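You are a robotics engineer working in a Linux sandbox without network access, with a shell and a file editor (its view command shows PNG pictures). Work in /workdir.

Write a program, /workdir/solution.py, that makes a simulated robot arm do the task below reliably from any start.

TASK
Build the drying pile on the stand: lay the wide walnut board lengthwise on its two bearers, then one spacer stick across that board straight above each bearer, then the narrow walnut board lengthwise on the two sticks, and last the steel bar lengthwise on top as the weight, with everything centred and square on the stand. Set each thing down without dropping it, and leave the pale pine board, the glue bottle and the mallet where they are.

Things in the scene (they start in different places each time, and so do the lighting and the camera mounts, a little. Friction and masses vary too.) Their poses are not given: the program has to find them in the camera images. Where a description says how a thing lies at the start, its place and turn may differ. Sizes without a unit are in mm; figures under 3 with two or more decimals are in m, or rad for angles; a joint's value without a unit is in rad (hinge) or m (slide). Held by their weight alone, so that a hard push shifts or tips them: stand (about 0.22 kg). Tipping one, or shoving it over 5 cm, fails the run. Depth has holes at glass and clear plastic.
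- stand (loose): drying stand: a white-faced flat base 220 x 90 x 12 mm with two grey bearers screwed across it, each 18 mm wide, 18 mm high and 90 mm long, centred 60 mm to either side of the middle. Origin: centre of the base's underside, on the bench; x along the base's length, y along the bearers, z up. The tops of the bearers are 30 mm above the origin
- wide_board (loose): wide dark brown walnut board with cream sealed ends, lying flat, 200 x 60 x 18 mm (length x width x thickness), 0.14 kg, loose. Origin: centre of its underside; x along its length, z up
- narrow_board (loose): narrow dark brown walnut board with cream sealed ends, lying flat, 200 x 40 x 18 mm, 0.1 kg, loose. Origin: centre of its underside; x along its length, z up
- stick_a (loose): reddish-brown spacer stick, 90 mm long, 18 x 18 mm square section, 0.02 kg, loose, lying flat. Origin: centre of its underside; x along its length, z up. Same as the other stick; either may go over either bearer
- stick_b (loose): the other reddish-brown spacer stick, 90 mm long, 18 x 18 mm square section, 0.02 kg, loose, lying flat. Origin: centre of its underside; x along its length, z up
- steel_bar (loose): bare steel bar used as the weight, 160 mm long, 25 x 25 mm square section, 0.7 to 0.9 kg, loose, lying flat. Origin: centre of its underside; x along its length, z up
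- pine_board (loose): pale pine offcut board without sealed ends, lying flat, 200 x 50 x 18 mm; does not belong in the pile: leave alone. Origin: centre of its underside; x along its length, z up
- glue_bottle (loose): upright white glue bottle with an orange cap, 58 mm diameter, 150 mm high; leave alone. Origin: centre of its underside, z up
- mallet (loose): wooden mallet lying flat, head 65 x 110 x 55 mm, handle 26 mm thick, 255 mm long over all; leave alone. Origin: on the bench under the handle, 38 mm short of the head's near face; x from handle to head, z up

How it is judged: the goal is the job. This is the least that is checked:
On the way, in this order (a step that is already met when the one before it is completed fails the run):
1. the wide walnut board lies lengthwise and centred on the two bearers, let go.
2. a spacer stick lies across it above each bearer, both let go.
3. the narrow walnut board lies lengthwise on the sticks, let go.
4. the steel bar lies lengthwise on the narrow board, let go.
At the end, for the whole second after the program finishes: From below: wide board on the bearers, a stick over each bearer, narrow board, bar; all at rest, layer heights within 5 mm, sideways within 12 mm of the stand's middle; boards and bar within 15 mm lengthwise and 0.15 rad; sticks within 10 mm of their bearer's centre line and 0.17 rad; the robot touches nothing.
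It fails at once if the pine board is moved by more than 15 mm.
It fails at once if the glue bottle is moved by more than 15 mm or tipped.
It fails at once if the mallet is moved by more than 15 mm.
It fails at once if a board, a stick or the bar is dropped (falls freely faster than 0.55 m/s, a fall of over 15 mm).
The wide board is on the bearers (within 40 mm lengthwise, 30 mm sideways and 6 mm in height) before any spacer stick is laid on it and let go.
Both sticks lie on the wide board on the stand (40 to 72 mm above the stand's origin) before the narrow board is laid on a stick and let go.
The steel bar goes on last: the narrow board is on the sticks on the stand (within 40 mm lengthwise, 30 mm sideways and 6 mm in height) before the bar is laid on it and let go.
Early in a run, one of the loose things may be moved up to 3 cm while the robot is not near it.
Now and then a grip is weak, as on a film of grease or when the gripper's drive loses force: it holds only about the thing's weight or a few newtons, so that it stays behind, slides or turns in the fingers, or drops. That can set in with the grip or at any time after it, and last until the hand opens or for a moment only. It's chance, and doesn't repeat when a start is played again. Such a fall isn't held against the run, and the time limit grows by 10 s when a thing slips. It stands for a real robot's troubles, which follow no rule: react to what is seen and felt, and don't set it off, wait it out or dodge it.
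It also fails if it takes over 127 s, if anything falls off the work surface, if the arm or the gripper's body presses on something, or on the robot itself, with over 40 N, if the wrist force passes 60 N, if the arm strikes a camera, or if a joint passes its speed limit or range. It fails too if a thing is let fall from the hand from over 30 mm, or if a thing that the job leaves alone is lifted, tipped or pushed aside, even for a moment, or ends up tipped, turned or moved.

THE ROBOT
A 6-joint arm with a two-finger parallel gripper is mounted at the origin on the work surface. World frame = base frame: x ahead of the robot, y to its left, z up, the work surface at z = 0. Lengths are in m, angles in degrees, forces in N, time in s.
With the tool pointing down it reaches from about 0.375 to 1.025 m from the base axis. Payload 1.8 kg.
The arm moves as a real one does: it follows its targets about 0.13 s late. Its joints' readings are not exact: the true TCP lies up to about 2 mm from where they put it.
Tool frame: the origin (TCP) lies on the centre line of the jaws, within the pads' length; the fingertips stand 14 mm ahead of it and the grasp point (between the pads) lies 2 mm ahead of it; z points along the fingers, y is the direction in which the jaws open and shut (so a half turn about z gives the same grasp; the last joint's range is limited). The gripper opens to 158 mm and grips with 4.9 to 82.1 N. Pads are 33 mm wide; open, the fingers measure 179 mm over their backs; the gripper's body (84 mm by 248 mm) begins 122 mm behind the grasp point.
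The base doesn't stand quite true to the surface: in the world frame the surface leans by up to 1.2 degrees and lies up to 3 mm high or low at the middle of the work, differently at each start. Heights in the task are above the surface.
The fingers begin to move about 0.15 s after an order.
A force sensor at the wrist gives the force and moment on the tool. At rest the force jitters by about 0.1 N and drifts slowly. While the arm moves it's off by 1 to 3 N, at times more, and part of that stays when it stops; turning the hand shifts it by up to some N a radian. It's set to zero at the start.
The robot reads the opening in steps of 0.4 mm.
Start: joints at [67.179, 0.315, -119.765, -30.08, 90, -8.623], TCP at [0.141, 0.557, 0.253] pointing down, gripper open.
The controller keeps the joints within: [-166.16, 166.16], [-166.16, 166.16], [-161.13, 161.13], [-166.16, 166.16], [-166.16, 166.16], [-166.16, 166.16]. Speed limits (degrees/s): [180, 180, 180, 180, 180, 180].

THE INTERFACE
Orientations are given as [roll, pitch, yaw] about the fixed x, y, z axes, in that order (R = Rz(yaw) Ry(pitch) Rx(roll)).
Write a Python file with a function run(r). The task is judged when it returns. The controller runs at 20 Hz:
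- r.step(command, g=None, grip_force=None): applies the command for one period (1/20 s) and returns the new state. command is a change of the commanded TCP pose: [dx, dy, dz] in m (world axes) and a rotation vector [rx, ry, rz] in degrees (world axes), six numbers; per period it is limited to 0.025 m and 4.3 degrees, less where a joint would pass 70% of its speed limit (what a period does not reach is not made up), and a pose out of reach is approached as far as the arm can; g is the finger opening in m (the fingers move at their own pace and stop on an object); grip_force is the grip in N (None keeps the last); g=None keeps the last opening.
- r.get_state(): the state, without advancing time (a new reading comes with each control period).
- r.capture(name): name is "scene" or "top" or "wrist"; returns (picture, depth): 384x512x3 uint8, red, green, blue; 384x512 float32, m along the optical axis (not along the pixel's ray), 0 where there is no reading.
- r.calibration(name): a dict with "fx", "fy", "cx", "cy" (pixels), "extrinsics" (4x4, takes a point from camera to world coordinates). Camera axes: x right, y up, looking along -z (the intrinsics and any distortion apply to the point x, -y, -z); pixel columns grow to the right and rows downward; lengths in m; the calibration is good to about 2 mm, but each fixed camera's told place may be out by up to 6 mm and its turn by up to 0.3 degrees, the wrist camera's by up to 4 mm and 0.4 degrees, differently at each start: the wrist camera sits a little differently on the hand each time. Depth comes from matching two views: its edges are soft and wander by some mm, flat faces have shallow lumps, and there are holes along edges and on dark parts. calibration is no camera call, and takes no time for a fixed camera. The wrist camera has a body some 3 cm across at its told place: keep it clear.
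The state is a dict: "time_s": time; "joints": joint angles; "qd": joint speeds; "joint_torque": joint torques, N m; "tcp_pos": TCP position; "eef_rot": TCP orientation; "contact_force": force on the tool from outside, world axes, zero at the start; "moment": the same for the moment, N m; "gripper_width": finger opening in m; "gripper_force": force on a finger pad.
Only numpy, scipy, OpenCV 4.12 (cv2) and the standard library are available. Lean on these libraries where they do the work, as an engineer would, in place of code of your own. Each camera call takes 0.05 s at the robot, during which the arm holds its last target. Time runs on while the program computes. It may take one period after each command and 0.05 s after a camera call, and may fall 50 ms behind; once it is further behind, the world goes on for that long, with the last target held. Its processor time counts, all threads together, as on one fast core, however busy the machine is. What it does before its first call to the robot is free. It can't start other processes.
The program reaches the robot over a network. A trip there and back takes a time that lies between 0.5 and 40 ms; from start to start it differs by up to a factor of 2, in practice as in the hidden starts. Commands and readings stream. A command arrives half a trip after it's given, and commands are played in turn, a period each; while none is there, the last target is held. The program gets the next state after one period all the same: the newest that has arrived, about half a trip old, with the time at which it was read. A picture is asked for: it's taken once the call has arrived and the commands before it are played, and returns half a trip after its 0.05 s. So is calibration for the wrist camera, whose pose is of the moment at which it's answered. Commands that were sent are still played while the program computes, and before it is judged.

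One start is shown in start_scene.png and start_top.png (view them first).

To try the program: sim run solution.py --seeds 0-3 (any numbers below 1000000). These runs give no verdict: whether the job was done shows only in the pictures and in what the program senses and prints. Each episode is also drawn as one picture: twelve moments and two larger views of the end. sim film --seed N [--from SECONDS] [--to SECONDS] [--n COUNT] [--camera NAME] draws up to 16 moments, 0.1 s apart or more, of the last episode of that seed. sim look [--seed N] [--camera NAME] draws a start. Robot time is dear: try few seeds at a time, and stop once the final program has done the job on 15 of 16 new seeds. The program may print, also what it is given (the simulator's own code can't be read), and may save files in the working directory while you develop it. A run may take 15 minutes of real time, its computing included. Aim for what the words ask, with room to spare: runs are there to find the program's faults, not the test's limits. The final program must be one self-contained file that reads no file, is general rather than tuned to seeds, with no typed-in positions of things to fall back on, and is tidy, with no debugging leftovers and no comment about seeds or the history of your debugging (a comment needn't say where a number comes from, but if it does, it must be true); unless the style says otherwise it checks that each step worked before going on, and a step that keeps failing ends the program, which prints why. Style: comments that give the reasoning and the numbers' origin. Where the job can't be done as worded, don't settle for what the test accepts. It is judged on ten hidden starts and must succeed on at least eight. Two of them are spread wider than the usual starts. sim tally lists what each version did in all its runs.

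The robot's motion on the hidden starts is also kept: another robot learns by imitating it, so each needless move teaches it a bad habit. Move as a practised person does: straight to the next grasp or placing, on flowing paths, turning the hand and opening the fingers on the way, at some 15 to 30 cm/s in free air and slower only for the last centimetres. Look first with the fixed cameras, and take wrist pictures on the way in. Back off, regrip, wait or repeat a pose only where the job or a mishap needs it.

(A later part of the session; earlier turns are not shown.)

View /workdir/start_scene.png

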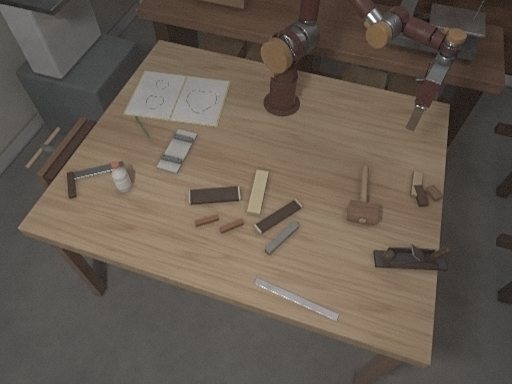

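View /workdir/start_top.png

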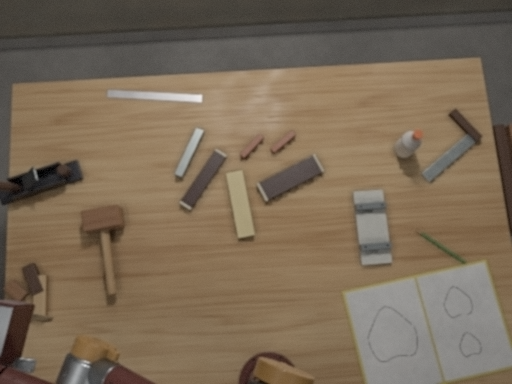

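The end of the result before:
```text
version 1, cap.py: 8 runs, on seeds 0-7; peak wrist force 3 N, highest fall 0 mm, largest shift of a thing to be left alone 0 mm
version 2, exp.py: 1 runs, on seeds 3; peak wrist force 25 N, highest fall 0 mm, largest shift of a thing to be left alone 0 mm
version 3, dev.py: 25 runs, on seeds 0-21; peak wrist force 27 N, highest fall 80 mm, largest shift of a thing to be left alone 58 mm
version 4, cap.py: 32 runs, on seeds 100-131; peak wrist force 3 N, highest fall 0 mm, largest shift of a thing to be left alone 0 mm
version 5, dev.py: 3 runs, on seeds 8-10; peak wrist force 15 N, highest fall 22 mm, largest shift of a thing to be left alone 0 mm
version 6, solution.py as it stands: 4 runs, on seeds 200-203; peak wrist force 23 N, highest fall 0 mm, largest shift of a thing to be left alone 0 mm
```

```bash
cd /workdir && cat dev.py show.py tr.py; sim film --seed 203 --from 4.5 --to 9 --n 16 --camera wrist
```

```text
"""development wrapper: runs solution.py and records everything"""
import sys,pickle,time,os,traceback,numpy as np,types
S=types.ModuleType('S');exec(compile(open('/workdir/solution.py').read(),'solution.py','exec'),S.__dict__)
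np.set_printoptions(precision=1,suppress=True,linewidth=170)
if os.path.exists('/workdir/hook.py'): exec(open('/workdir/hook.py').read())
class P:
    def __init__(s,r): s.r=r;s.log=[];s.caps={};s.t=time.process_time()
    def get_state(s): return s.r.get_state()
    def calibration(s,n): c=s.r.calibration(n);s.caps.setdefault(n+'_cal',c);return c
    def capture(s,n):
        c=s.r.capture(n);s.caps.setdefault(n,[c]);s.caps.setdefault('st2',s.r.get_state());s.t=time.process_time();return c
    def step(s,c,g=None,f=None):
        dt=time.process_time()-s.t;st=s.r.step(c,g,f);s.t=time.process_time();s.log.append((c,g,f,st,dt));return st
def run(r):
    p=P(r);views=[];ev=[]
    mm=lambda T:(lambda q:np.r_[q[:3]*1e3,np.degrees(q[3:])])(S.coordinates(T))
    def say(*a): ev.append('%.1f '%r.get_state()['time_s']+' '.join(str(x) for x in a))
    L=S.Job.look
    def look(j,near):
        v=L(j,near);views.append((r.get_state()['time_s'],v.picture,v.depth,v.camera,v.hand,j.stand,[(q.kind,q.pose) for q in j.parts]));say('look',len(views)-1,'level %.1f'%(j.level*1e3),mm(v.hand));return v
    S.Job.look=look
    lo=S.locate
    def locate(v,k,g,*a,**kw):
        T=lo(v,k,g,*a,**kw);say('   locate',k,None if T is None else mm(np.linalg.solve(g,T)));return T
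    S.locate=locate
    sh=S.seat_in_hand
    def seat(v,k,e):
        T=sh(v,k,e);say('   SEAT',k,mm(e),None if T is None else mm(T));return T
    S.seat_in_hand=seat
    h=S.Arm.halt
    def halt(a,**k): say('   halt; left',len(a.plan),a.force);h(a,**k)
    S.Arm.halt=halt
    lv=S.Job.leave
    def leave(j):
        q=j.unchecked;lv(j);T=np.linalg.solve(j.slot(q),q.pose);e=mm(T);e[3]=(e[3]+90)%180-90;say('PLACED',q.kind,e,q.laid)
    S.Job.leave=leave
    cg=S.choose_grasp
    def grasp(k,T,t,*n):
        g=cg(k,T,t,*n)
        if n: say('   grasp',k,g and (mm(g[0]),round(g[1]*1e3)))
        return g
    S.choose_grasp=grasp
    me=S.mount_error
    def m(v,o): e=me(v,o);say('mount',e*1e3);return e
    S.mount_error=m
    try: S.run(p)
    except Exception: print(traceback.format_exc())
    name='%d'%(time.time()*1000%1e8);print('log',name)
    os.makedirs('/workdir/logs',exist_ok=True)
    pickle.dump((p.log,p.caps,views,ev),open('/workdir/logs/%s.pkl'%name,'wb'))
    open('/workdir/logs/%s.txt'%name,'w').write('\n'.join(ev)+'\n')
    print('\n'.join(e for e in ev if 'PLACED' in e or 'SEAT' in e or 'mount' in e))
import pickle,sys,glob,os,numpy as np,cv2,solution as S
f='logs/%s.pkl'%sys.argv[1];log,caps,views,ev=pickle.load(open(f,'rb'))
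ids=[int(a) for a in sys.argv[2:]] or range(len(views))
o=[]
for i in ids:
    t,im,dep,cam,hand,st,parts=views[i];v=S.View(im,dep,caps['wrist_cal'],cam)
    h=cv2.applyColorMap(np.clip(np.nan_to_num(v.heights(np.eye(4))+.01)/.13*255,0,255).astype('u1'),cv2.COLORMAP_TURBO)
    a=im[...,::-1].copy();cv2.putText(a,'%d t=%.1f'%(i,t),(5,20),0,.6,(255,255,255),2)
    o.append(np.hstack([a,h]) if len(ids)<=8 else a)
n=2 if len(ids)<=8 else 4
while len(o)%n: o.append(o[0]*0)
cv2.imwrite('pics/a.png',np.vstack([np.hstack(o[i:i+n]) for i in range(0,len(o),n)]))
t=np.array([l[3]['time_s'] for l in log]);P=np.array([l[3]['tcp_pos'] for l in log]);F=np.array([l[3]['contact_force'] for l in log])
sp=np.r_[0,np.linalg.norm(np.diff(P,axis=0),axis=1)/np.maximum(np.diff(t),1e-3)]
W=1800;c=np.full((1000,W,3),255,'u1');X=t/t[-1]*W
def pl(y,base,sc,col): cv2.polylines(c,[np.c_[X,base-y*sc].astype('i4')],False,col,1,cv2.LINE_AA);cv2.line(c,(0,base),(W,base),(200,200,200))
pl(P[:,2],200,700,(0,0,0));pl(sp,400,600,(255,0,0));pl(F[:,2],550,6,(0,0,255));pl(np.array([l[3]['gripper_width'] for l in log]),700,900,(0,150,0));pl(np.array([l[3]['gripper_force'] for l in log]),700,2,(150,0,150))
for k in range(0,int(t[-1]),2): cv2.putText(c,str(k),(int(k/t[-1]*W),715),0,.4,(0,0,0))
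cv2.polylines(c,[np.c_[500-P[:,1]*900,990-P[:,2]*900].astype('i4')],False,(0,0,0),1,cv2.LINE_AA)
cv2.polylines(c,[np.c_[1300-P[:,1]*400,1040-P[:,0]*400].astype('i4')],False,(0,0,0),1,cv2.LINE_AA)
cv2.imwrite('pics/b.png',c);print('slow steps',[(round(l[3]['time_s'],1),round(l[4],3)) for l in log if l[4]>.05])
import pickle,sys,numpy as np
np.set_printoptions(precision=1,suppress=True,linewidth=170)
log,caps,views,ev=pickle.load(open('logs/%s.pkl'%sys.argv[1],'rb'))
a,b=map(float,sys.argv[2:4]);c=log[0][3]['tcp_pos'].copy()
for cm,g,f,s,dt in log:
    c+=cm[:3]
    if a<=s['time_s']<=b: print('%.2f'%s['time_s'],c*1e3,s['tcp_pos']*1e3,s['contact_force'],s['moment']*100,'g %.1f w %.1f f %.1f'%(g*1e3,s['gripper_width']*1e3,s['gripper_force']))
picture: /workdir/pics/part_0_203.png
```

View /workdir/pics/part_0_203.png

```bash
cd /workdir && sim run dev.py --seeds 203
```

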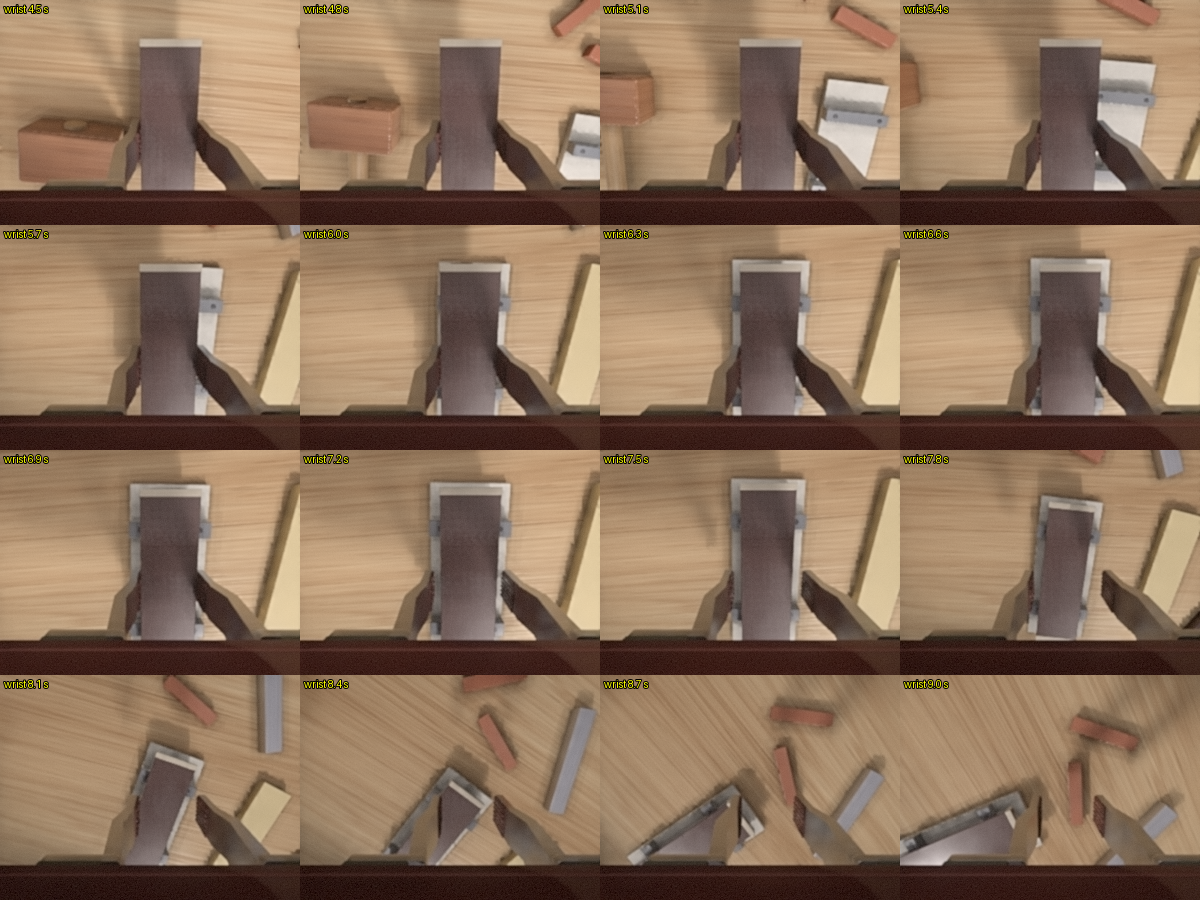

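```text
seed 203: stopped at 78.71 s: the program stopped with an error, or used up its computing time (78.71 s, 0.18 s of it while the program computed)
  peaks (forces smoothed over 0.04 s; joint_speed as a share of its limit): {'wrist_N': 34.22, 'joint_speed': 0.67}
  printed:
    Traceback (most recent call last):
      File "/workdir/dev.py", line 50, in run
        pickle.dump((p.log,p.caps,views,ev),open('/workdir/logs/%s.pkl'%name,'wb'))
        ~~~~~~~~~~~^^^^^^^^^^^^^^^^^^^^^^^^^^^^^^^^^^^^^^^^^^^^^^^^^^^^^^^^^^^^^^^^
    OSError: [Errno 27] File too large
    19.4 s, stick: has been knocked off its place
    22.0 s, stick: has been knocked off its place
    25.7 s, wide board: has been knocked off its place
    25.7 s, stick: has been knocked off its place
    25.7 s, stick: has no pile to go on
    31.8 s, stick: the fingers closed to 6 mm
    53.8 s, stick: has been knocked off its place
    56.3 s, stick: has been knocked off its place
    60.2 s, stick: has been knocked off its place
    The pile is built and checked.
    log 18872819
seed 203 drawn, picture: /workdir/pics/film_74_203.png
1 run
```

```bash
cd /workdir && sim film --seed 203 --from 15.5 --to 20 --n 16 --camera wrist; ls -la logs | tail -3; df -h . | tail -1
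```

View /workdir/pics/film_74_203.png

```text
picture: /workdir/pics/part_1_203.png
-rw-r--r-- 1 agent agent 41985323 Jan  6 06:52 18370157.pkl
-rw-r--r-- 1 agent agent     5901 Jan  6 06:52 18370157.txt
-rw-r--r-- 1 agent agent 67108864 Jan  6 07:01 18872819.pkl
/dev/vda        252G  3.7G   78G   5% /
```

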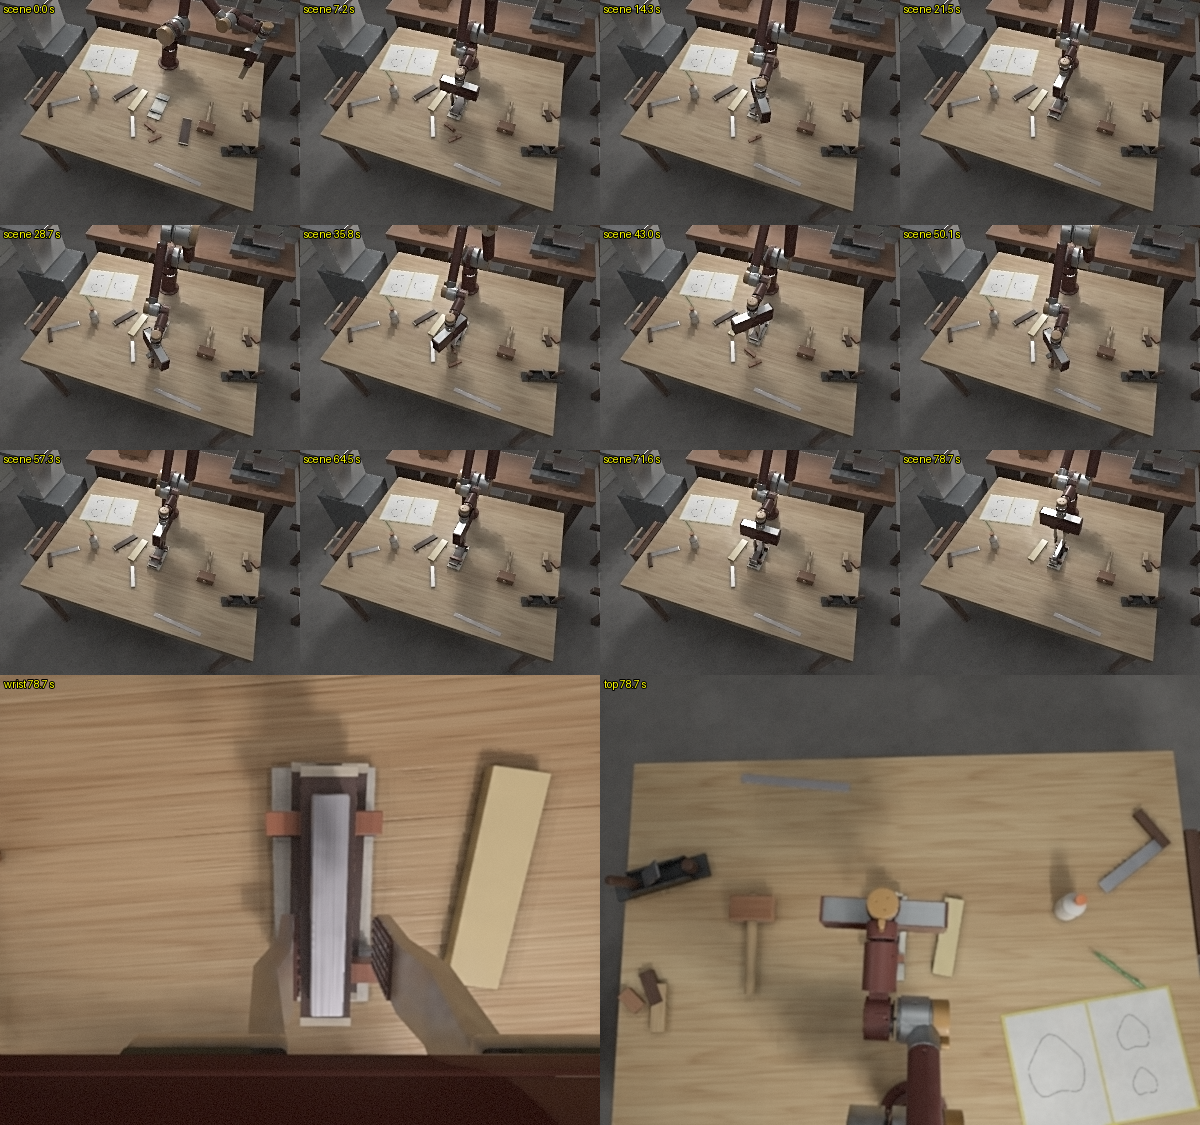

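View /workdir/pics/part_1_203.png

```bash
cd /workdir && python3 - <<'E'
import pickle,io,numpy as np
# salvage the truncated pickle with the pure python unpickler
u=pickle._Unpickler(open('logs/18872819.pkl','rb'))
try: u.load()
except Exception as e: print(type(e),e)
st=[x for m in u.metastack for x in m]+u.stack
log,caps=st[0],st[1]
views=[x for x in st if isinstance(x,tuple) and len(x)==7 and np.isscalar(x[0])]
print(len(log),len(views))
pickle.dump((log,caps,views[:40],[]),open('logs/203.pkl','wb'))
print([(i,round(v[0],1)) for i,v in enumerate(views)])
E
python3 tr.py 203 14.8 19.6
```

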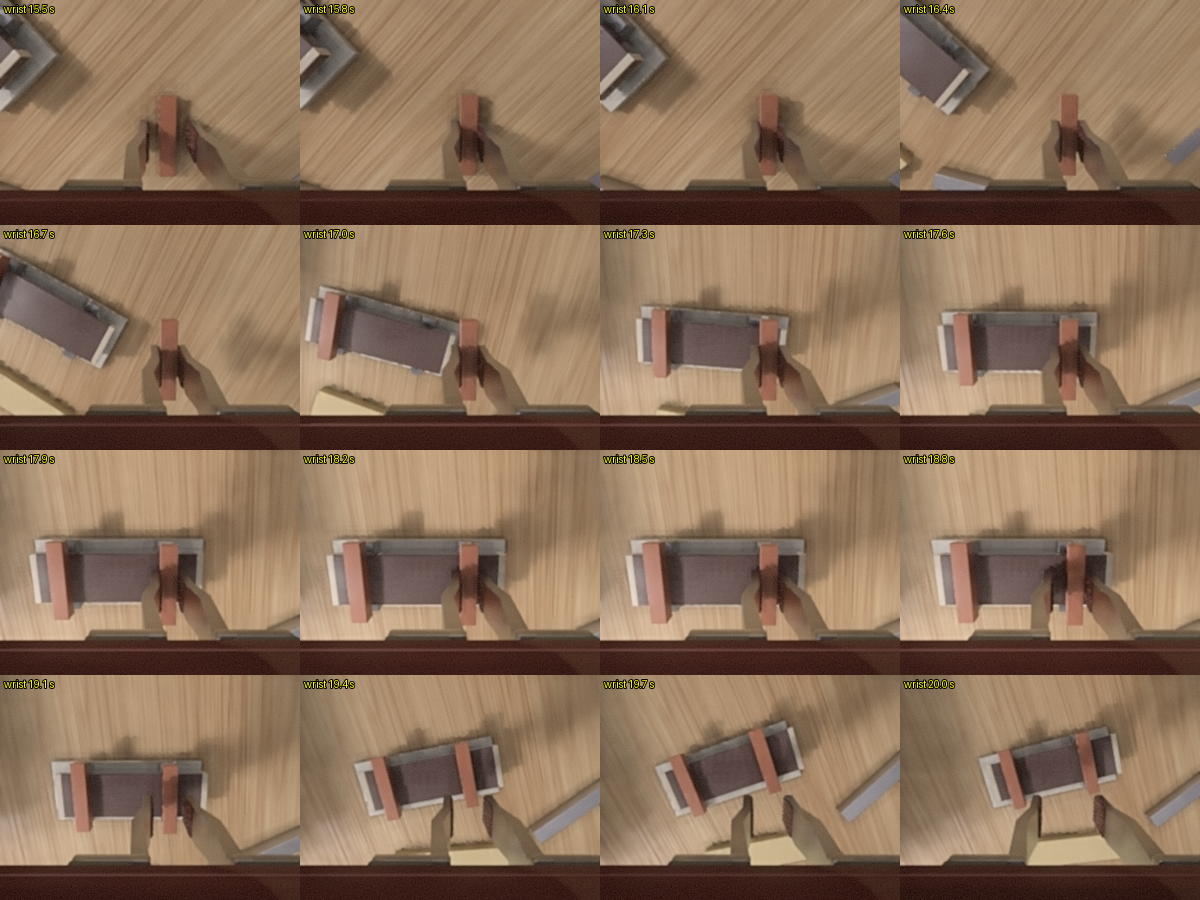

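```text
<class 'EOFError'> 
1502 45
[(0, 3.0), (1, 5.1), (2, 5.7), (3, 7.7), (4, 8.8), (5, 11.4), (6, 13.3), (7, 14.7), (8, 17.3), (9, 19.4), (10, 20.3), (11, 22.0), (12, 23.6), (13, 24.1), (14, 25.7), (15, 27.3), (16, 29.3), (17, 30.6), (18, 32.6), (19, 33.1), (20, 35.8), (21, 37.6), (22, 38.5), (23, 40.4), (24, 42.2), (25, 43.4), (26, 46.0), (27, 47.8), (28, 49.2), (29, 51.8), (30, 53.7), (31, 54.7), (32, 56.3), (33, 57.9), (34, 58.2), (35, 60.2), (36, 62.1), (37, 62.6), (38, 64.3), (39, 66.1), (40, 67.9), (41, 70.6), (42, 72.6), (43, 73.7), (44, 76.4)]
14.81 [696.  107.9  62.3] [685.7 115.4  80.3] [-2.8 -0.2 -3.4] [-15.5  24.6   0.7] g 42.0 w 58.0 f 0.0
14.86 [697.1 104.9  55.1] [689.8 116.2  78.1] [-0.8 -0.2 -0.4] [-2.4  6.6  0.9] g 42.0 w 58.0 f 0.0
14.91 [697.7 102.4  48.2] [695.1 116.5  75.5] [ 1.2 -0.1  1.6] [ -3.5 -12.4   1.7] g 42.0 w 54.5 f 0.0
14.96 [698.1 100.8  41.3] [697.6 115.8  69.8] [ 0.6 -1.4  0.3] [ -4.2 -10.4   0.1] g 42.0 w 46.6 f 0.0
15.01 [698.2 100.2  34.5] [697.8 114.6  62.3] [-0.7 -0.4 -0.9] [-2.   4.1  0.5] g 42.0 w 43.5 f 0.0
15.06 [698.3 100.   28.1] [698.2 112.7  54.8] [-0.8 -0.3 -2.8] [-7.6  9.8 -1.5] g 42.0 w 42.7 f 0.0
15.11 [698.3  99.9  22.2] [699.8 110.9  48.8] [-0.5 -1.1 -1.5] [-14.4   1.1  -2. ] g 42.0 w 42.3 f 0.0
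15.16 [698.3  99.9  17.5] [701.5 109.9  43.4] [ 0.5 -1.  -1.3] [-13.4  -0.9   0.4] g 42.0 w 41.9 f 0.0
15.21 [698.4  99.8  13.7] [702.1 109.5  37.7] [ 0.2 -0.7 -1.9] [-8.6  2.3  0.4] g 42.0 w 41.9 f 0.0
15.26 [698.4  99.8  10.6] [702.1 109.   32. ] [-0.1 -0.9 -1.7] [-7.5  4.9  1.1] g 42.0 w 41.9 f 0.0
15.31 [698.4  99.8   8.2] [702.2 108.5  27.4] [ 0.3 -0.2 -2.7] [-7.8  3.4 -1. ] g 42.0 w 41.9 f 0.0
15.36 [698.4  99.6   6.3] [702.5 108.1  24. ] [ 0.2 -0.4 -1.8] [-9.4  4.5  0.7] g 42.0 w 41.9 f 0.0
15.41 [698.4  99.6   5.3] [702.5 107.8  21.2] [ 0.8 -0.6 -1. ] [-9.   3.6  0.4] g 42.0 w 41.9 f 0.0
15.46 [698.4  99.6   5.3] [702.4 107.6  18.8] [ 0.3 -0.7 -1. ] [-7.5  4.5 -0.7] g 0.0 w 41.9 f 0.0
15.51 [698.4  99.6   5.3] [702.5 107.3  18.4] [-2.2 -0.7  0.3] [-5.6 30.4 -1.2] g 0.0 w 41.9 f 0.0
15.56 [698.4  99.6   5.3] [703.5 107.3  18.2] [ 0.2 -0.1  0.3] [-3.4  2.7  0.4] g 0.0 w 41.9 f 0.7
15.61 [698.4  99.6   5.3] [703.6 106.8  18.1] [-3.3 -0.7  8.5] [-26.2 108.9  -7.6] g 0.0 w 38.8 f 5.0
15.66 [698.4  99.6   5.3] [703.9 106.3  18.1] [-1.4 -1.   5.5] [-33.4  38.8  -0.5] g 0.0 w 27.8 f 3.7
15.71 [698.4  99.6   5.3] [704.  106.1  18.1] [-4.7 -1.  10.8] [-31.4 138.1  -3.3] g 0.0 w 18.0 f 24.0
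15.76 [698.4  99.6   5.3] [703.9 106.1  18.1] [-0.3 -1.3  3. ] [-32.9   4.5  -0.9] g 0.0 w 18.0 f 21.5
15.81 [698.4  99.6   6.4] [703.9 106.1  18.1] [-1.4 -1.2  4.9] [-32.6  39.9  -3.3] g 0.0 w 18.0 f 22.1
15.86 [698.4  99.6   9.8] [704.  106.1  18.1] [-1.9 -1.1  5.6] [-28.8  56.3  -2.5] g 0.0 w 18.0 f 22.4
15.91 [698.3  99.6  15.4] [703.9 106.1  18.1] [-2.  -1.2  5.7] [-34.1  55.3  -2. ] g 0.0 w 18.0 f 22.2
15.96 [698.3  99.7  23.3] [703.8 106.2  18.1] [ 2.  -0.8 -0.5] [-20.6 -42.7   3.8] g 0.0 w 18.0 f 20.8
16.01 [698.2  99.8  33.4] [701.3 106.1  18.7] [ 0.2 -1.1 -3.4] [-9.5  1.7 -0.1] g 0.0 w 18.0 f 20.0
16.06 [698.1  99.9  45.7] [698.3 106.3  22.3] [-1.4 -0.5 -5.4] [-6.  17.  -2.2] g 0.0 w 18.0 f 20.0
16.11 [697.4  99.8  57.9] [697.8 106.6  30.5] [ 0.2  0.5 -3.8] [-2.5  5.9 -0.8] g 0.0 w 18.0 f 20.0
16.16 [694.8  99.1  67.5] [698.5 106.3  42.1] [ 1.5 -0.7 -2.5] [-7.  -4.   1.6] g 0.0 w 18.0 f 20.0
16.21 [689.8  97.7  76.1] [698.4 106.1  54.3] [ 1.  -0.7 -1.4] [-11.4  -3.    0.3] g 0.0 w 18.0 f 20.0
16.26 [682.   95.6  83.8] [697.8 106.4  65.9] [-0.6 -0.7 -1. ] [-3.3  1.9 -0.3] g 0.0 w 18.0 f 20.0
16.31 [673.   93.1  89.8] [696.5 106.   77.5] [2.1 1.1 0.1] [  2.6 -19.9   1.1] g 0.0 w 18.0 f 20.0
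16.36 [663.6  90.4  94.5] [692.3 104.   87.7] [ 1.6 -1.9  0.5] [ -7.  -15.6   1.8] g 0.0 w 18.0 f 20.0
16.41 [654.   87.7  98.2] [685.  101.7  95.2] [ 0.3 -0.6 -0. ] [ -7.1 -10.5   1.8] g 0.0 w 18.0 f 20.0
16.46 [644.3  84.9 101.2] [675.7  99.5 100.6] [ 0.  -1.  -0.6] [-6.6  0.8  0. ] g 0.0 w 18.0 f 20.0
16.51 [634.4  82.1 103.7] [665.9  96.9 104.9] [ 0.2 -1.  -0.4] [-5.5  3.6 -0. ] g 0.0 w 18.0 f 20.0
16.56 [624.5  79.3 105.6] [655.9  94.  108.4] [ 0.2 -0.5 -0.6] [-10.2   1.9   0.7] g 0.0 w 18.0 f 20.0
16.61 [614.6  76.5 107.2] [645.4  91.1 111. ] [-0.7 -0.4 -1. ] [-8.5  2.   1.3] g 0.0 w 18.0 f 20.0
16.66 [604.6  73.6 108.3] [634.3  88.3 112.7] [-0.6  0.6 -1.2] [-7.2  7.2  0.9] g 0.0 w 18.0 f 20.0
16.71 [594.6  70.8 109.1] [623.7  85.5 114. ] [-0.3  0.2 -1.9] [-5.   9.  -0.6] g 0.0 w 18.0 f 20.0
16.76 [584.7  67.9 109.5] [613.7  82.6 115.6] [ 0.9 -1.7 -1.4] [-6.7  4.2 -0. ] g 0.0 w 18.0 f 20.0
16.81 [575.1  65.2 109.6] [604.1  79.7 117.1] [ 0.5 -1.3 -1.9] [-9.1  1.9  3. ] g 0.0 w 18.0 f 20.0
16.86 [566.   62.5 109.4] [594.4  76.8 118.1] [ 0.4 -0.9 -1.2] [-7.   3.4 -1.1] g 0.0 w 18.0 f 20.0
16.91 [557.4  60.1 109. ] [584.6  73.9 118.6] [ 0.7 -1.1 -1.3] [-8.8  5.6  0.5] g 0.0 w 18.0 f 20.0
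16.96 [549.3  57.7 108.2] [575.1  71.3 118.6] [ 0.3 -1.  -0.9] [-6.5  6.1 -1.5] g 0.0 w 18.0 f 20.0
17.01 [541.7  55.5 107.2] [566.1  68.7 118.5] [ 1.2 -0.8 -1.5] [-8.3  7.   0.3] g 0.0 w 18.0 f 20.0
17.06 [534.5  53.5 106. ] [557.7  66.2 118.1] [ 1.2 -0.5 -1.2] [-8.   4.7 -1.2] g 0.0 w 18.0 f 20.0
17.11 [527.7  51.5 104.5] [549.8  63.9 117.5] [ 1.1 -0.9 -0.5] [-7.6  4.2 -1.2] g 0.0 w 18.0 f 20.0
17.16 [521.3  49.6 102.6] [542.3  61.7 116.6] [ 0.4  0.4 -0.5] [-8.9  6.4  0.6] g 0.0 w 18.0 f 20.0
17.21 [515.4  47.9 100.3] [535.2  59.6 115.4] [-0.2 -0.6 -0.2] [-9.5  4.6 -1.9] g 0.0 w 18.0 f 20.0
17.26 [510.1  46.4  97.1] [528.6  57.7 113.9] [-0.3 -0.1 -0.5] [-8.1  6.4 -0.3] g 0.0 w 18.0 f 20.0
17.38 [507.   45.2  92.5] [515.1  53.9 108.6] [-2.  -2.1 -1.7] [-15.1  19.2  -0.4] g 0.0 w 18.0 f 20.0
17.43 [505.   44.3  87.5] [512.2  53.5 106.8] [-1.4 -0.8 -3.3] [-6.3 16.6 -0.4] g 0.0 w 18.0 f 20.0
17.48 [503.9  43.7  82.1] [512.   52.8 106.5] [-0.4 -0.7 -1.2] [-4.3  8.8 -1.2] g 0.0 w 18.0 f 20.0
17.52 [503.5  43.3  76.9] [512.6  51.9 105.4] [ 0.7 -0.3  1. ] [-9.4 -2.4  0.4] g 0.0 w 18.0 f 20.0
17.57 [503.4  43.   72.2] [511.4  51.4 100.9] [ 0.5 -0.3 -0.7] [-7.  -2.9 -0.1] g 0.0 w 18.0 f 20.0
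17.62 [503.4  42.9  68.3] [509.1  50.8  95. ] [-0.8  0.4 -2.4] [-10.5  11.6  -1.5] g 0.0 w 18.0 f 20.0
17.68 [503.4  42.9  65.3] [508.   50.8  89.4] [-0.2  0.  -2. ] [-3.8 10.   1.1] g 0.0 w 18.0 f 20.0
17.73 [503.4  42.8  62.8] [507.7  50.5  84.9] [ 0.4  0.1 -1.2] [-9.9  7.3  1.5] g 0.0 w 18.0 f 20.0
17.77 [503.5  42.8  60.9] [507.9  50.5  81.2] [ 0.5 -0.3 -1.2] [-7.4  1.2  0.6] g 0.0 w 18.0 f 20.0
17.82 [503.5  42.8  59.3] [507.9  50.4  77.8] [ 0.   0.  -1.1] [-4.7 -0.1 -0.2] g 0.0 w 18.0 f 20.0
17.88 [503.5  42.8  58.1] [507.6  50.1  74.8] [ 0.1 -0.5 -1.2] [-8.4  4.5 -1.6] g 0.0 w 18.0 f 20.0
17.93 [503.5  42.8  57.1] [507.3  50.1  72.4] [-0.  -0.4 -1.4] [-6.4  4.4 -1.1] g 0.0 w 18.0 f 20.0
17.98 [503.5  42.7  56.3] [507.2  50.1  70.5] [ 0.   0.  -1.6] [-5.9  3.9 -1.6] g 0.0 w 18.0 f 20.0
18.02 [503.5  42.7  55.7] [507.1  50.   69.1] [ 0.2 -0.4 -1.4] [-8.4  3.4  0.7] g 0.0 w 18.0 f 20.0
18.07 [503.5  42.7  55.1] [507.   49.9  68. ] [ 0.3 -0.2 -1. ] [-8.2  2.5  1.1] g 0.0 w 18.0 f 20.0
18.12 [503.5  42.7  54.6] [506.9  49.9  67. ] [ 0.1 -0.3 -1.1] [-8.5  3.3 -1.1] g 0.0 w 18.0 f 20.0
18.18 [503.5  42.7  54.2] [506.9  49.9  66.3] [-0.  -0.3 -1.2] [-8.2  2.7 -0.8] g 0.0 w 18.0 f 20.0
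18.23 [503.5  42.7  53.7] [506.8  49.8  65.7] [ 0.1 -0.5 -1.5] [-9.4  2.6  0.5] g 0.0 w 18.0 f 20.0
18.27 [503.5  42.7  53.3] [506.8  49.9  65.2] [-0.2 -0.5 -1.7] [-6.4  2.1 -0.1] g 0.0 w 18.0 f 20.0
18.32 [503.5  42.7  52.8] [507.2  49.8  65.1] [-1.8 -0.   1.2] [-8.1 34.1 -0.9] g 0.0 w 18.0 f 22.0
18.38 [503.5  42.7  54.1] [507.7  49.8  65. ] [-2.  -0.2  4. ] [-5.3 41.7  0.5] g 0.0 w 18.0 f 23.5
18.43 [503.5  42.7  54.1] [508.1  49.8  65. ] [-2. -0.  6.] [-6.5 46.3 -0.6] g 34.0 w 18.0 f 23.6
18.48 [503.5  42.7  54.1] [508.1  49.8  65. ] [-0.9 -0.2  4.5] [-7.4 17.7 -0.7] g 34.0 w 18.0 f 22.9
18.52 [503.5  42.7  54.1] [508.1  49.7  65. ] [-1.2 -0.2  4.2] [-3.5 21.9 -1.1] g 34.0 w 18.0 f 22.9
18.57 [503.5  42.7  54.1] [507.9  49.7  65. ] [-2.5 -0.2  5.1] [-7.8 46.9  0.1] g 34.0 w 21.2 f 3.3
18.62 [503.5  42.7  54.1] [508.   49.8  65. ] [-2.3  0.2  5.4] [-5.1 52.1  0.4] g 34.0 w 29.4 f 3.5
18.68 [503.5  42.7  55.3] [508.1  49.8  65. ] [-1.6 -0.1  4.6] [-4.8 35.8 -0. ] g 34.0 w 32.1 f 2.8
18.73 [503.5  42.8  58.6] [507.9  49.8  65. ] [-2.6 -0.   5.7] [-10.   55.3  -1.5] g 34.0 w 33.3 f 3.4
18.77 [503.4  42.8  64.3] [507.9  49.8  65. ] [-0.1 -0.1  3.3] [-4.7 -5.7 -0.7] g 34.0 w 33.7 f 2.5
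18.82 [503.4  42.9  72.1] [506.3  49.6  65.2] [ 2.3 -1.1 -1.5] [-11.4 -17.    1.3] g 34.0 w 34.1 f 0.0
18.88 [503.3  42.9  82.3] [502.4  49.9  66.5] [-0.5 -1.  -3.6] [-10.   14.    1.1] g 34.0 w 34.1 f 0.0
18.93 [503.3  43.   93.8] [500.4  50.4  71.3] [ 0.1  1.2 -3.5] [ 0.9  2.3 -1.3] g 34.0 w 34.1 f 0.0
18.98 [503.1  42.9 103.3] [499.6  50.   79.1] [-0.5 -0.4 -3.3] [-13.5   1.8   0.4] g 34.0 w 34.1 f 0.0
19.02 [502.6  41.7 110.3] [499.8  50.4  89. ] [ 1.5 -0.4 -2.2] [-3.3  5.6 -0.1] g 34.0 w 34.1 f 0.0
19.07 [501.5  39.1 115.1] [501.1  50.4 100. ] [ 0.3  0.7 -0.6] [-5.2 -0.   1.5] g 34.0 w 34.1 f 0.0
19.12 [499.7  34.7 118.6] [502.4  49.8 109.9] [1.  1.2 0.3] [-0.6 -8.1  0.1] g 34.0 w 34.1 f 0.0
19.18 [497.4  29.  121.3] [502.1  48.1 117. ] [0.9 1.5 0.4] [ 3.1 -7.2  0.8] g 34.0 w 34.1 f 0.0
19.23 [494.7  22.3 123.6] [500.5  44.9 121.8] [-0.1  1.6 -0.6] [ 2.7 -1.3 -2.7] g 34.0 w 34.1 f 0.0
19.27 [491.9  15.4 125.4] [498.7  40.4 125.3] [-1.6  0.9 -2. ] [ 2.2 10.9 -0.2] g 34.0 w 34.1 f 0.0
19.40 [489.1   8.5 126.8] [496.7  25.5 133.9] [-1.2 -3.7  0.5] [-38.8   6.9  -1.4] g 34.0 w 34.1 f 0.0
19.45 [487.3   3.9 127.7] [495.1  23.8 134.3] [ 0.1  1.7 -0.8] [16.3 -7.6  2. ] g 34.0 w 34.1 f 0.0
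19.50 [486.4   1.6 128.2] [492.6  19.3 134.4] [-0.7  0.1 -1.2] [-2.1  6.3  0.4] g 34.0 w 34.1 f 0.0
19.55 [486.4   1.6 128.2] [490.7  14.3 135.2] [-0.9 -1.9 -2.6] [-24.9   4.9  -1.7] g 34.0 w 34.1 f 0.0
19.60 [485.9   1.9 129.2] [489.5  11.2 136.2] [ 0.2 -0.9 -0.7] [-15.5   6.5  -1. ] g 58.0 w 34.1 f 0.0
```

```bash
cd /workdir && ls data | head -3; ls data | wc -l; cat cap.py; python3 - <<'E'
import pickle,numpy as np,solution as S,cv2
np.set_printoptions(precision=1,suppress=True,linewidth=170)
log,caps,views,ev=pickle.load(open('logs/203.pkl','rb'))
mm=lambda T:(lambda q:np.r_[q[:3]*1e3,np.degrees(q[3:])])(S.coordinates(T))
print(caps.keys())
for i,k in ((0,0),(4,None),(7,None)):
    t,im,dep,cam,hand,st,parts=views[i];v=S.View(im,dep,caps['wrist_cal'],cam);v.hand=hand
    kind,T=min(parts,key=lambda p:S.distance(p[1],hand))
    T=S.locate(v,kind,T,.045,20);print(i,kind,mm(T),mm(hand))
print('mount',mm(np.linalg.solve(hand,cam)))
for i,k in ((2,'wide board'),(5,'stick'),(8,'stick')):
    t,im,dep,cam,hand,st,parts=views[i];v=S.View(im,dep,caps['wrist_cal'],cam);v.hand=hand
    print(i,mm(S.seat_in_hand(v,k,S.pose(z=-.0015))))
im,dep=caps['wrist'][0]
d=cv2.applyColorMap(np.clip((dep-.05)/.2*255,0,255).astype('u1'),cv2.COLORMAP_TURBO)
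cv2.imwrite('pics/a.png',cv2.resize(np.hstack([im[...,::-1],d]),None,fx=1.6,fy=1.6))
E
python3 tr.py 203 3.7 4.4;python3 tr.py 203 9.4 10.2; python3 tr.py 203 12.0 12.9
```

View /workdir/pics/a.png

```text
cap0.pkl
cap1.pkl
cap2.pkl
52
import numpy as np, pickle, time, os
def run(r):
    d={}
    for n in ('top','scene','wrist'):
        d[n]=[r.capture(n)]
        d[n+'_cal']=r.calibration(n)
    d['st2']=r.get_state()
    k=int(time.time()*1e4%1e8)
    pickle.dump(d,open('/workdir/data/cap%d.pkl'%k,'wb'));print(k)
dict_keys(['wrist_cal', 'top_cal', 'top', 'st2', 'scene_cal', 'scene', 'wrist'])
0 wide board [569.1 292.9  17.9   4.6  -0.2   0.2] [575.4 296.9 117.6   7.   -0.3   0.2]
4 stick [631.9  47.8  18.3  65.   -0.5   3.4] [611.2  56.7 106.3  57.4   0.1   0.6]
7 stick [702.1 105.1  18.2 133.   -0.1  -3.3] [678.4 113.3 105.2 132.4  -0.5   0.5]
mount [ 76.1  20.6 213.3 -90.   -0.  167.2]
2 [-23.    0.   -4.    0.    0.3   0. ]
5 [-1.  -0.  -2.3  0.  -0.   0. ]
8 [ 1.   1.  -2.4  0.  -0.2  0. ]
3.73 [586.2 290.9   6.9] [590.5 297.9  21.6] [ 0.4  0.7 -1.2] [-6.5  0.2  1.1] g 0.0 w 83.9 f 0.0
3.77 [586.2 290.8   6.2] [590.6 297.6  19.8] [ 0.3 -0.4 -2.1] [-11.    2.1  -1.2] g 0.0 w 83.9 f 0.0
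3.83 [586.2 290.7   5.5] [590.6 297.6  18.7] [-0.3 -0.4 -1.8] [-14.1   5.8  -0.4] g 0.0 w 83.9 f 0.0
3.88 [586.2 290.6   5. ] [590.8 298.   18.1] [-0.3 -0.  -1.1] [-7.7  2.8 -1.4] g 0.0 w 80.8 f 0.0
3.92 [586.2 290.4   4.6] [591.1 298.   17.7] [-0.3 -0.1 -1. ] [-8.1  1.7 -0.8] g 0.0 w 69.8 f 0.0
3.98 [586.2 290.3   4.2] [591.5 297.3  17.3] [-0.7 -0.9  2.2] [-40.8  22.3  -1.1] g 0.0 w 60.0 f 30.0
4.03 [586.2 290.3   3.9] [592.  297.5  17.3] [-1.5 -0.8  4. ] [-51.5  50.8  -4.1] g 0.0 w 60.0 f 29.9
4.08 [586.1 290.2   4.8] [592.1 297.7  17.3] [-2.1 -1.3  5.8] [-70.4  65.4  -2.8] g 0.0 w 60.0 f 29.9
4.12 [585.9 290.1   7.9] [592.4 297.7  17.4] [-2.2 -0.8  6.3] [-56.1  68.2  -3.6] g 0.0 w 60.0 f 29.9
4.17 [585.7 290.1  13.3] [592.4 297.8  17.3] [-1.4 -0.7  5.3] [-46.   38.7  -2.1] g 0.0 w 60.0 f 29.9
4.22 [585.4 290.   20.9] [592.2 297.8  17.3] [1.5 0.2 0.3] [-16.1 -29.9   4.3] g 0.0 w 60.0 f 29.9
4.28 [585.2 290.   31. ] [589.5 296.8  17.7] [-0.1 -0.4 -5.4] [-2.3 -9.7 -1. ] g 0.0 w 60.0 f 29.9
4.33 [585.1 290.   43.2] [585.9 295.6  20.7] [-1.2 -0.6 -6.7] [-17.9  13.8   0.9] g 0.0 w 60.0 f 29.9
4.38 [584.6 289.3  54.5] [584.8 295.7  28.3] [-0.6 -0.8 -6.5] [-11.8   7.1  -0. ] g 0.0 w 60.0 f 29.9
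9.40 [628.3  42.5   7.3] [630.5  50.8  24.9] [-0.9 -0.2 -1.7] [-6.6  2.7  0.8] g 42.0 w 41.9 f 0.0
9.45 [628.3  42.5   5.6] [630.8  50.6  21.9] [-0.5  0.5 -1.2] [-5.   3.1 -0.1] g 42.0 w 41.9 f 0.0
9.50 [628.3  42.4   5.5] [631.1  50.4  19.5] [-0.1  0.1 -1.1] [-9.2  1.8  1.5] g 42.0 w 41.9 f 0.0
9.55 [628.3  42.4   5.5] [631.3  50.2  18.2] [-8.9  1.  11.6] [  2.7 198.9  -9.1] g 0.0 w 41.9 f 6.6
9.60 [628.3  42.4   5.5] [631.9  50.2  18.1] [-14.7   1.4  20.2] [ -7.  375.6 -16.2] g 0.0 w 41.9 f 11.3
9.65 [628.3  42.4   5.5] [631.9  50.3  18.1] [-8.3  0.4  8.6] [ -3.7 178.3  -5.3] g 0.0 w 41.9 f 4.2
9.70 [628.3  42.4   5.5] [633.   49.9  18.1] [1.4 0.1 0.6] [-39.8 -74.4   1.8] g 0.0 w 38.4 f 2.1
9.75 [628.3  42.4   5.5] [633.7  49.3  18.2] [ 2.3 -0.8  2.5] [-13.9 -41.8   0.5] g 0.0 w 27.8 f 1.6
9.80 [628.3  42.4   5.5] [633.3  49.   18.1] [-4.1 -1.1 10. ] [-35.2 126.6  -4.3] g 0.0 w 18.0 f 23.8
9.85 [628.3  42.4   5.5] [633.3  49.   18.1] [-2.  -1.3  6.8] [-40.2  50.3  -3.4] g 0.0 w 18.0 f 23.0
9.90 [628.3  42.4   6.7] [633.3  49.1  18.1] [-2.9 -0.9  7.7] [-28.1  81.   -1.9] g 0.0 w 18.0 f 23.9
9.95 [628.3  42.5  10.1] [633.3  49.1  18.1] [-2.8 -1.4  7.2] [-43.8  74.4  -6.5] g 0.0 w 18.0 f 22.9
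10.00 [628.2  42.5  15.7] [633.3  49.1  18.1] [-3.3 -1.   7.9] [-28.2  86.5  -2.6] g 0.0 w 18.0 f 23.8
10.05 [628.2  42.6  23.5] [633.   49.2  18.2] [ 2.1 -1.1 -0.7] [-29.7 -48.7   0.8] g 0.0 w 18.0 f 20.0
10.10 [628.1  42.7  33.7] [630.   49.6  19. ] [-0.6 -0.7 -4.7] [-8.9  6.5 -1.4] g 0.0 w 18.0 f 20.0
10.15 [628.   42.8  46. ] [627.8  50.   23.3] [-1.1  0.9 -5.1] [ 3.3 12.8 -0.8] g 0.0 w 18.0 f 20.0
10.20 [627.1  42.9  58.3] [628.1  49.9  32. ] [ 0.8  0.3 -4.1] [-6.3 -3.4  0.5] g 0.0 w 18.0 f 20.0
12.02 [382.8  56.7  55.2] [387.4  63.3  70.7] [-0.1 -0.3 -1.5] [-9.5  1.8 -0.4] g 0.0 w 18.0 f 20.0
12.07 [382.8  56.7  54.4] [387.2  63.4  68.9] [-0.1 -0.2 -1.5] [-8.8  2.7  0.1] g 0.0 w 18.0 f 20.0
12.12 [382.8  56.7  53.9] [386.9  63.4  67.5] [ 0.  -0.5 -1.4] [-8.8  2.9 -0.3] g 0.0 w 18.0 f 20.0
12.17 [382.8  56.7  53.4] [386.7  63.4  66.4] [-0.1 -0.5 -1.5] [-8.   4.  -0.8] g 0.0 w 18.0 f 20.0
12.22 [382.8  56.7  52.9] [386.5  63.4  65.5] [-0.  -0.5 -1.7] [-9.7  3.2 -1.3] g 0.0 w 18.0 f 20.0
12.27 [382.8  56.7  52.5] [386.5  63.4  64.7] [-0.5 -0.3 -1.5] [-8.7  5.3  0.3] g 0.0 w 18.0 f 20.0
12.32 [382.8  56.7  52. ] [386.3  63.5  64.1] [-0.4 -0.2 -1.2] [-8.5  4.1 -1.2] g 0.0 w 18.0 f 20.0
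12.37 [382.8  56.7  51.6] [386.8  63.4  64. ] [-2.1 -0.5  3.2] [-7.9 44.3 -2.3] g 0.0 w 18.0 f 23.1
12.42 [382.8  56.7  53. ] [387.4  63.3  63.9] [-2.8 -0.2  7.2] [-9.7 61.4 -1. ] g 0.0 w 18.0 f 24.3
12.47 [382.8  56.7  53. ] [387.9  63.3  63.9] [-2.5 -0.   9.6] [-11.9  77.5  -2.1] g 34.0 w 18.0 f 24.6
12.52 [382.8  56.7  53. ] [387.9  63.3  63.9] [ 0.6 -0.5  3.4] [-18.5 -18.9   3.1] g 34.0 w 18.0 f 22.6
12.57 [382.8  56.7  53. ] [387.9  63.3  63.9] [ 0.3 -0.5  3.3] [-15.1 -12.7   1. ] g 34.0 w 18.0 f 22.5
12.62 [382.8  56.7  53. ] [387.8  63.3  63.9] [-1.5 -0.2  6.6] [-12.7  43.8  -1.1] g 34.0 w 21.2 f 4.0
12.67 [382.8  56.7  53. ] [387.8  63.3  63.9] [-2.2 -0.1  7.6] [-15.1  59.1  -1.4] g 34.0 w 29.0 f 4.4
12.72 [382.8  56.7  54.2] [387.8  63.3  63.9] [-2.3 -0.3  7.4] [-12.7  59.3  -1.3] g 34.0 w 32.1 f 4.3
12.77 [382.7  56.7  57.5] [387.8  63.3  63.9] [-2.6 -0.2  7.7] [-10.4  62.8  -2.2] g 34.0 w 33.3 f 4.4
12.82 [382.7  56.8  63.1] [387.4  63.3  64. ] [ 1.3 -0.4  0.5] [ -8.3 -38.9   1.8] g 34.0 w 33.7 f 0.8
12.87 [382.7  56.8  71. ] [384.7  63.3  64.2] [ 0.  -1.2 -2.5] [-11.7  -7.1   0.5] g 34.0 w 34.1 f 0.0
```

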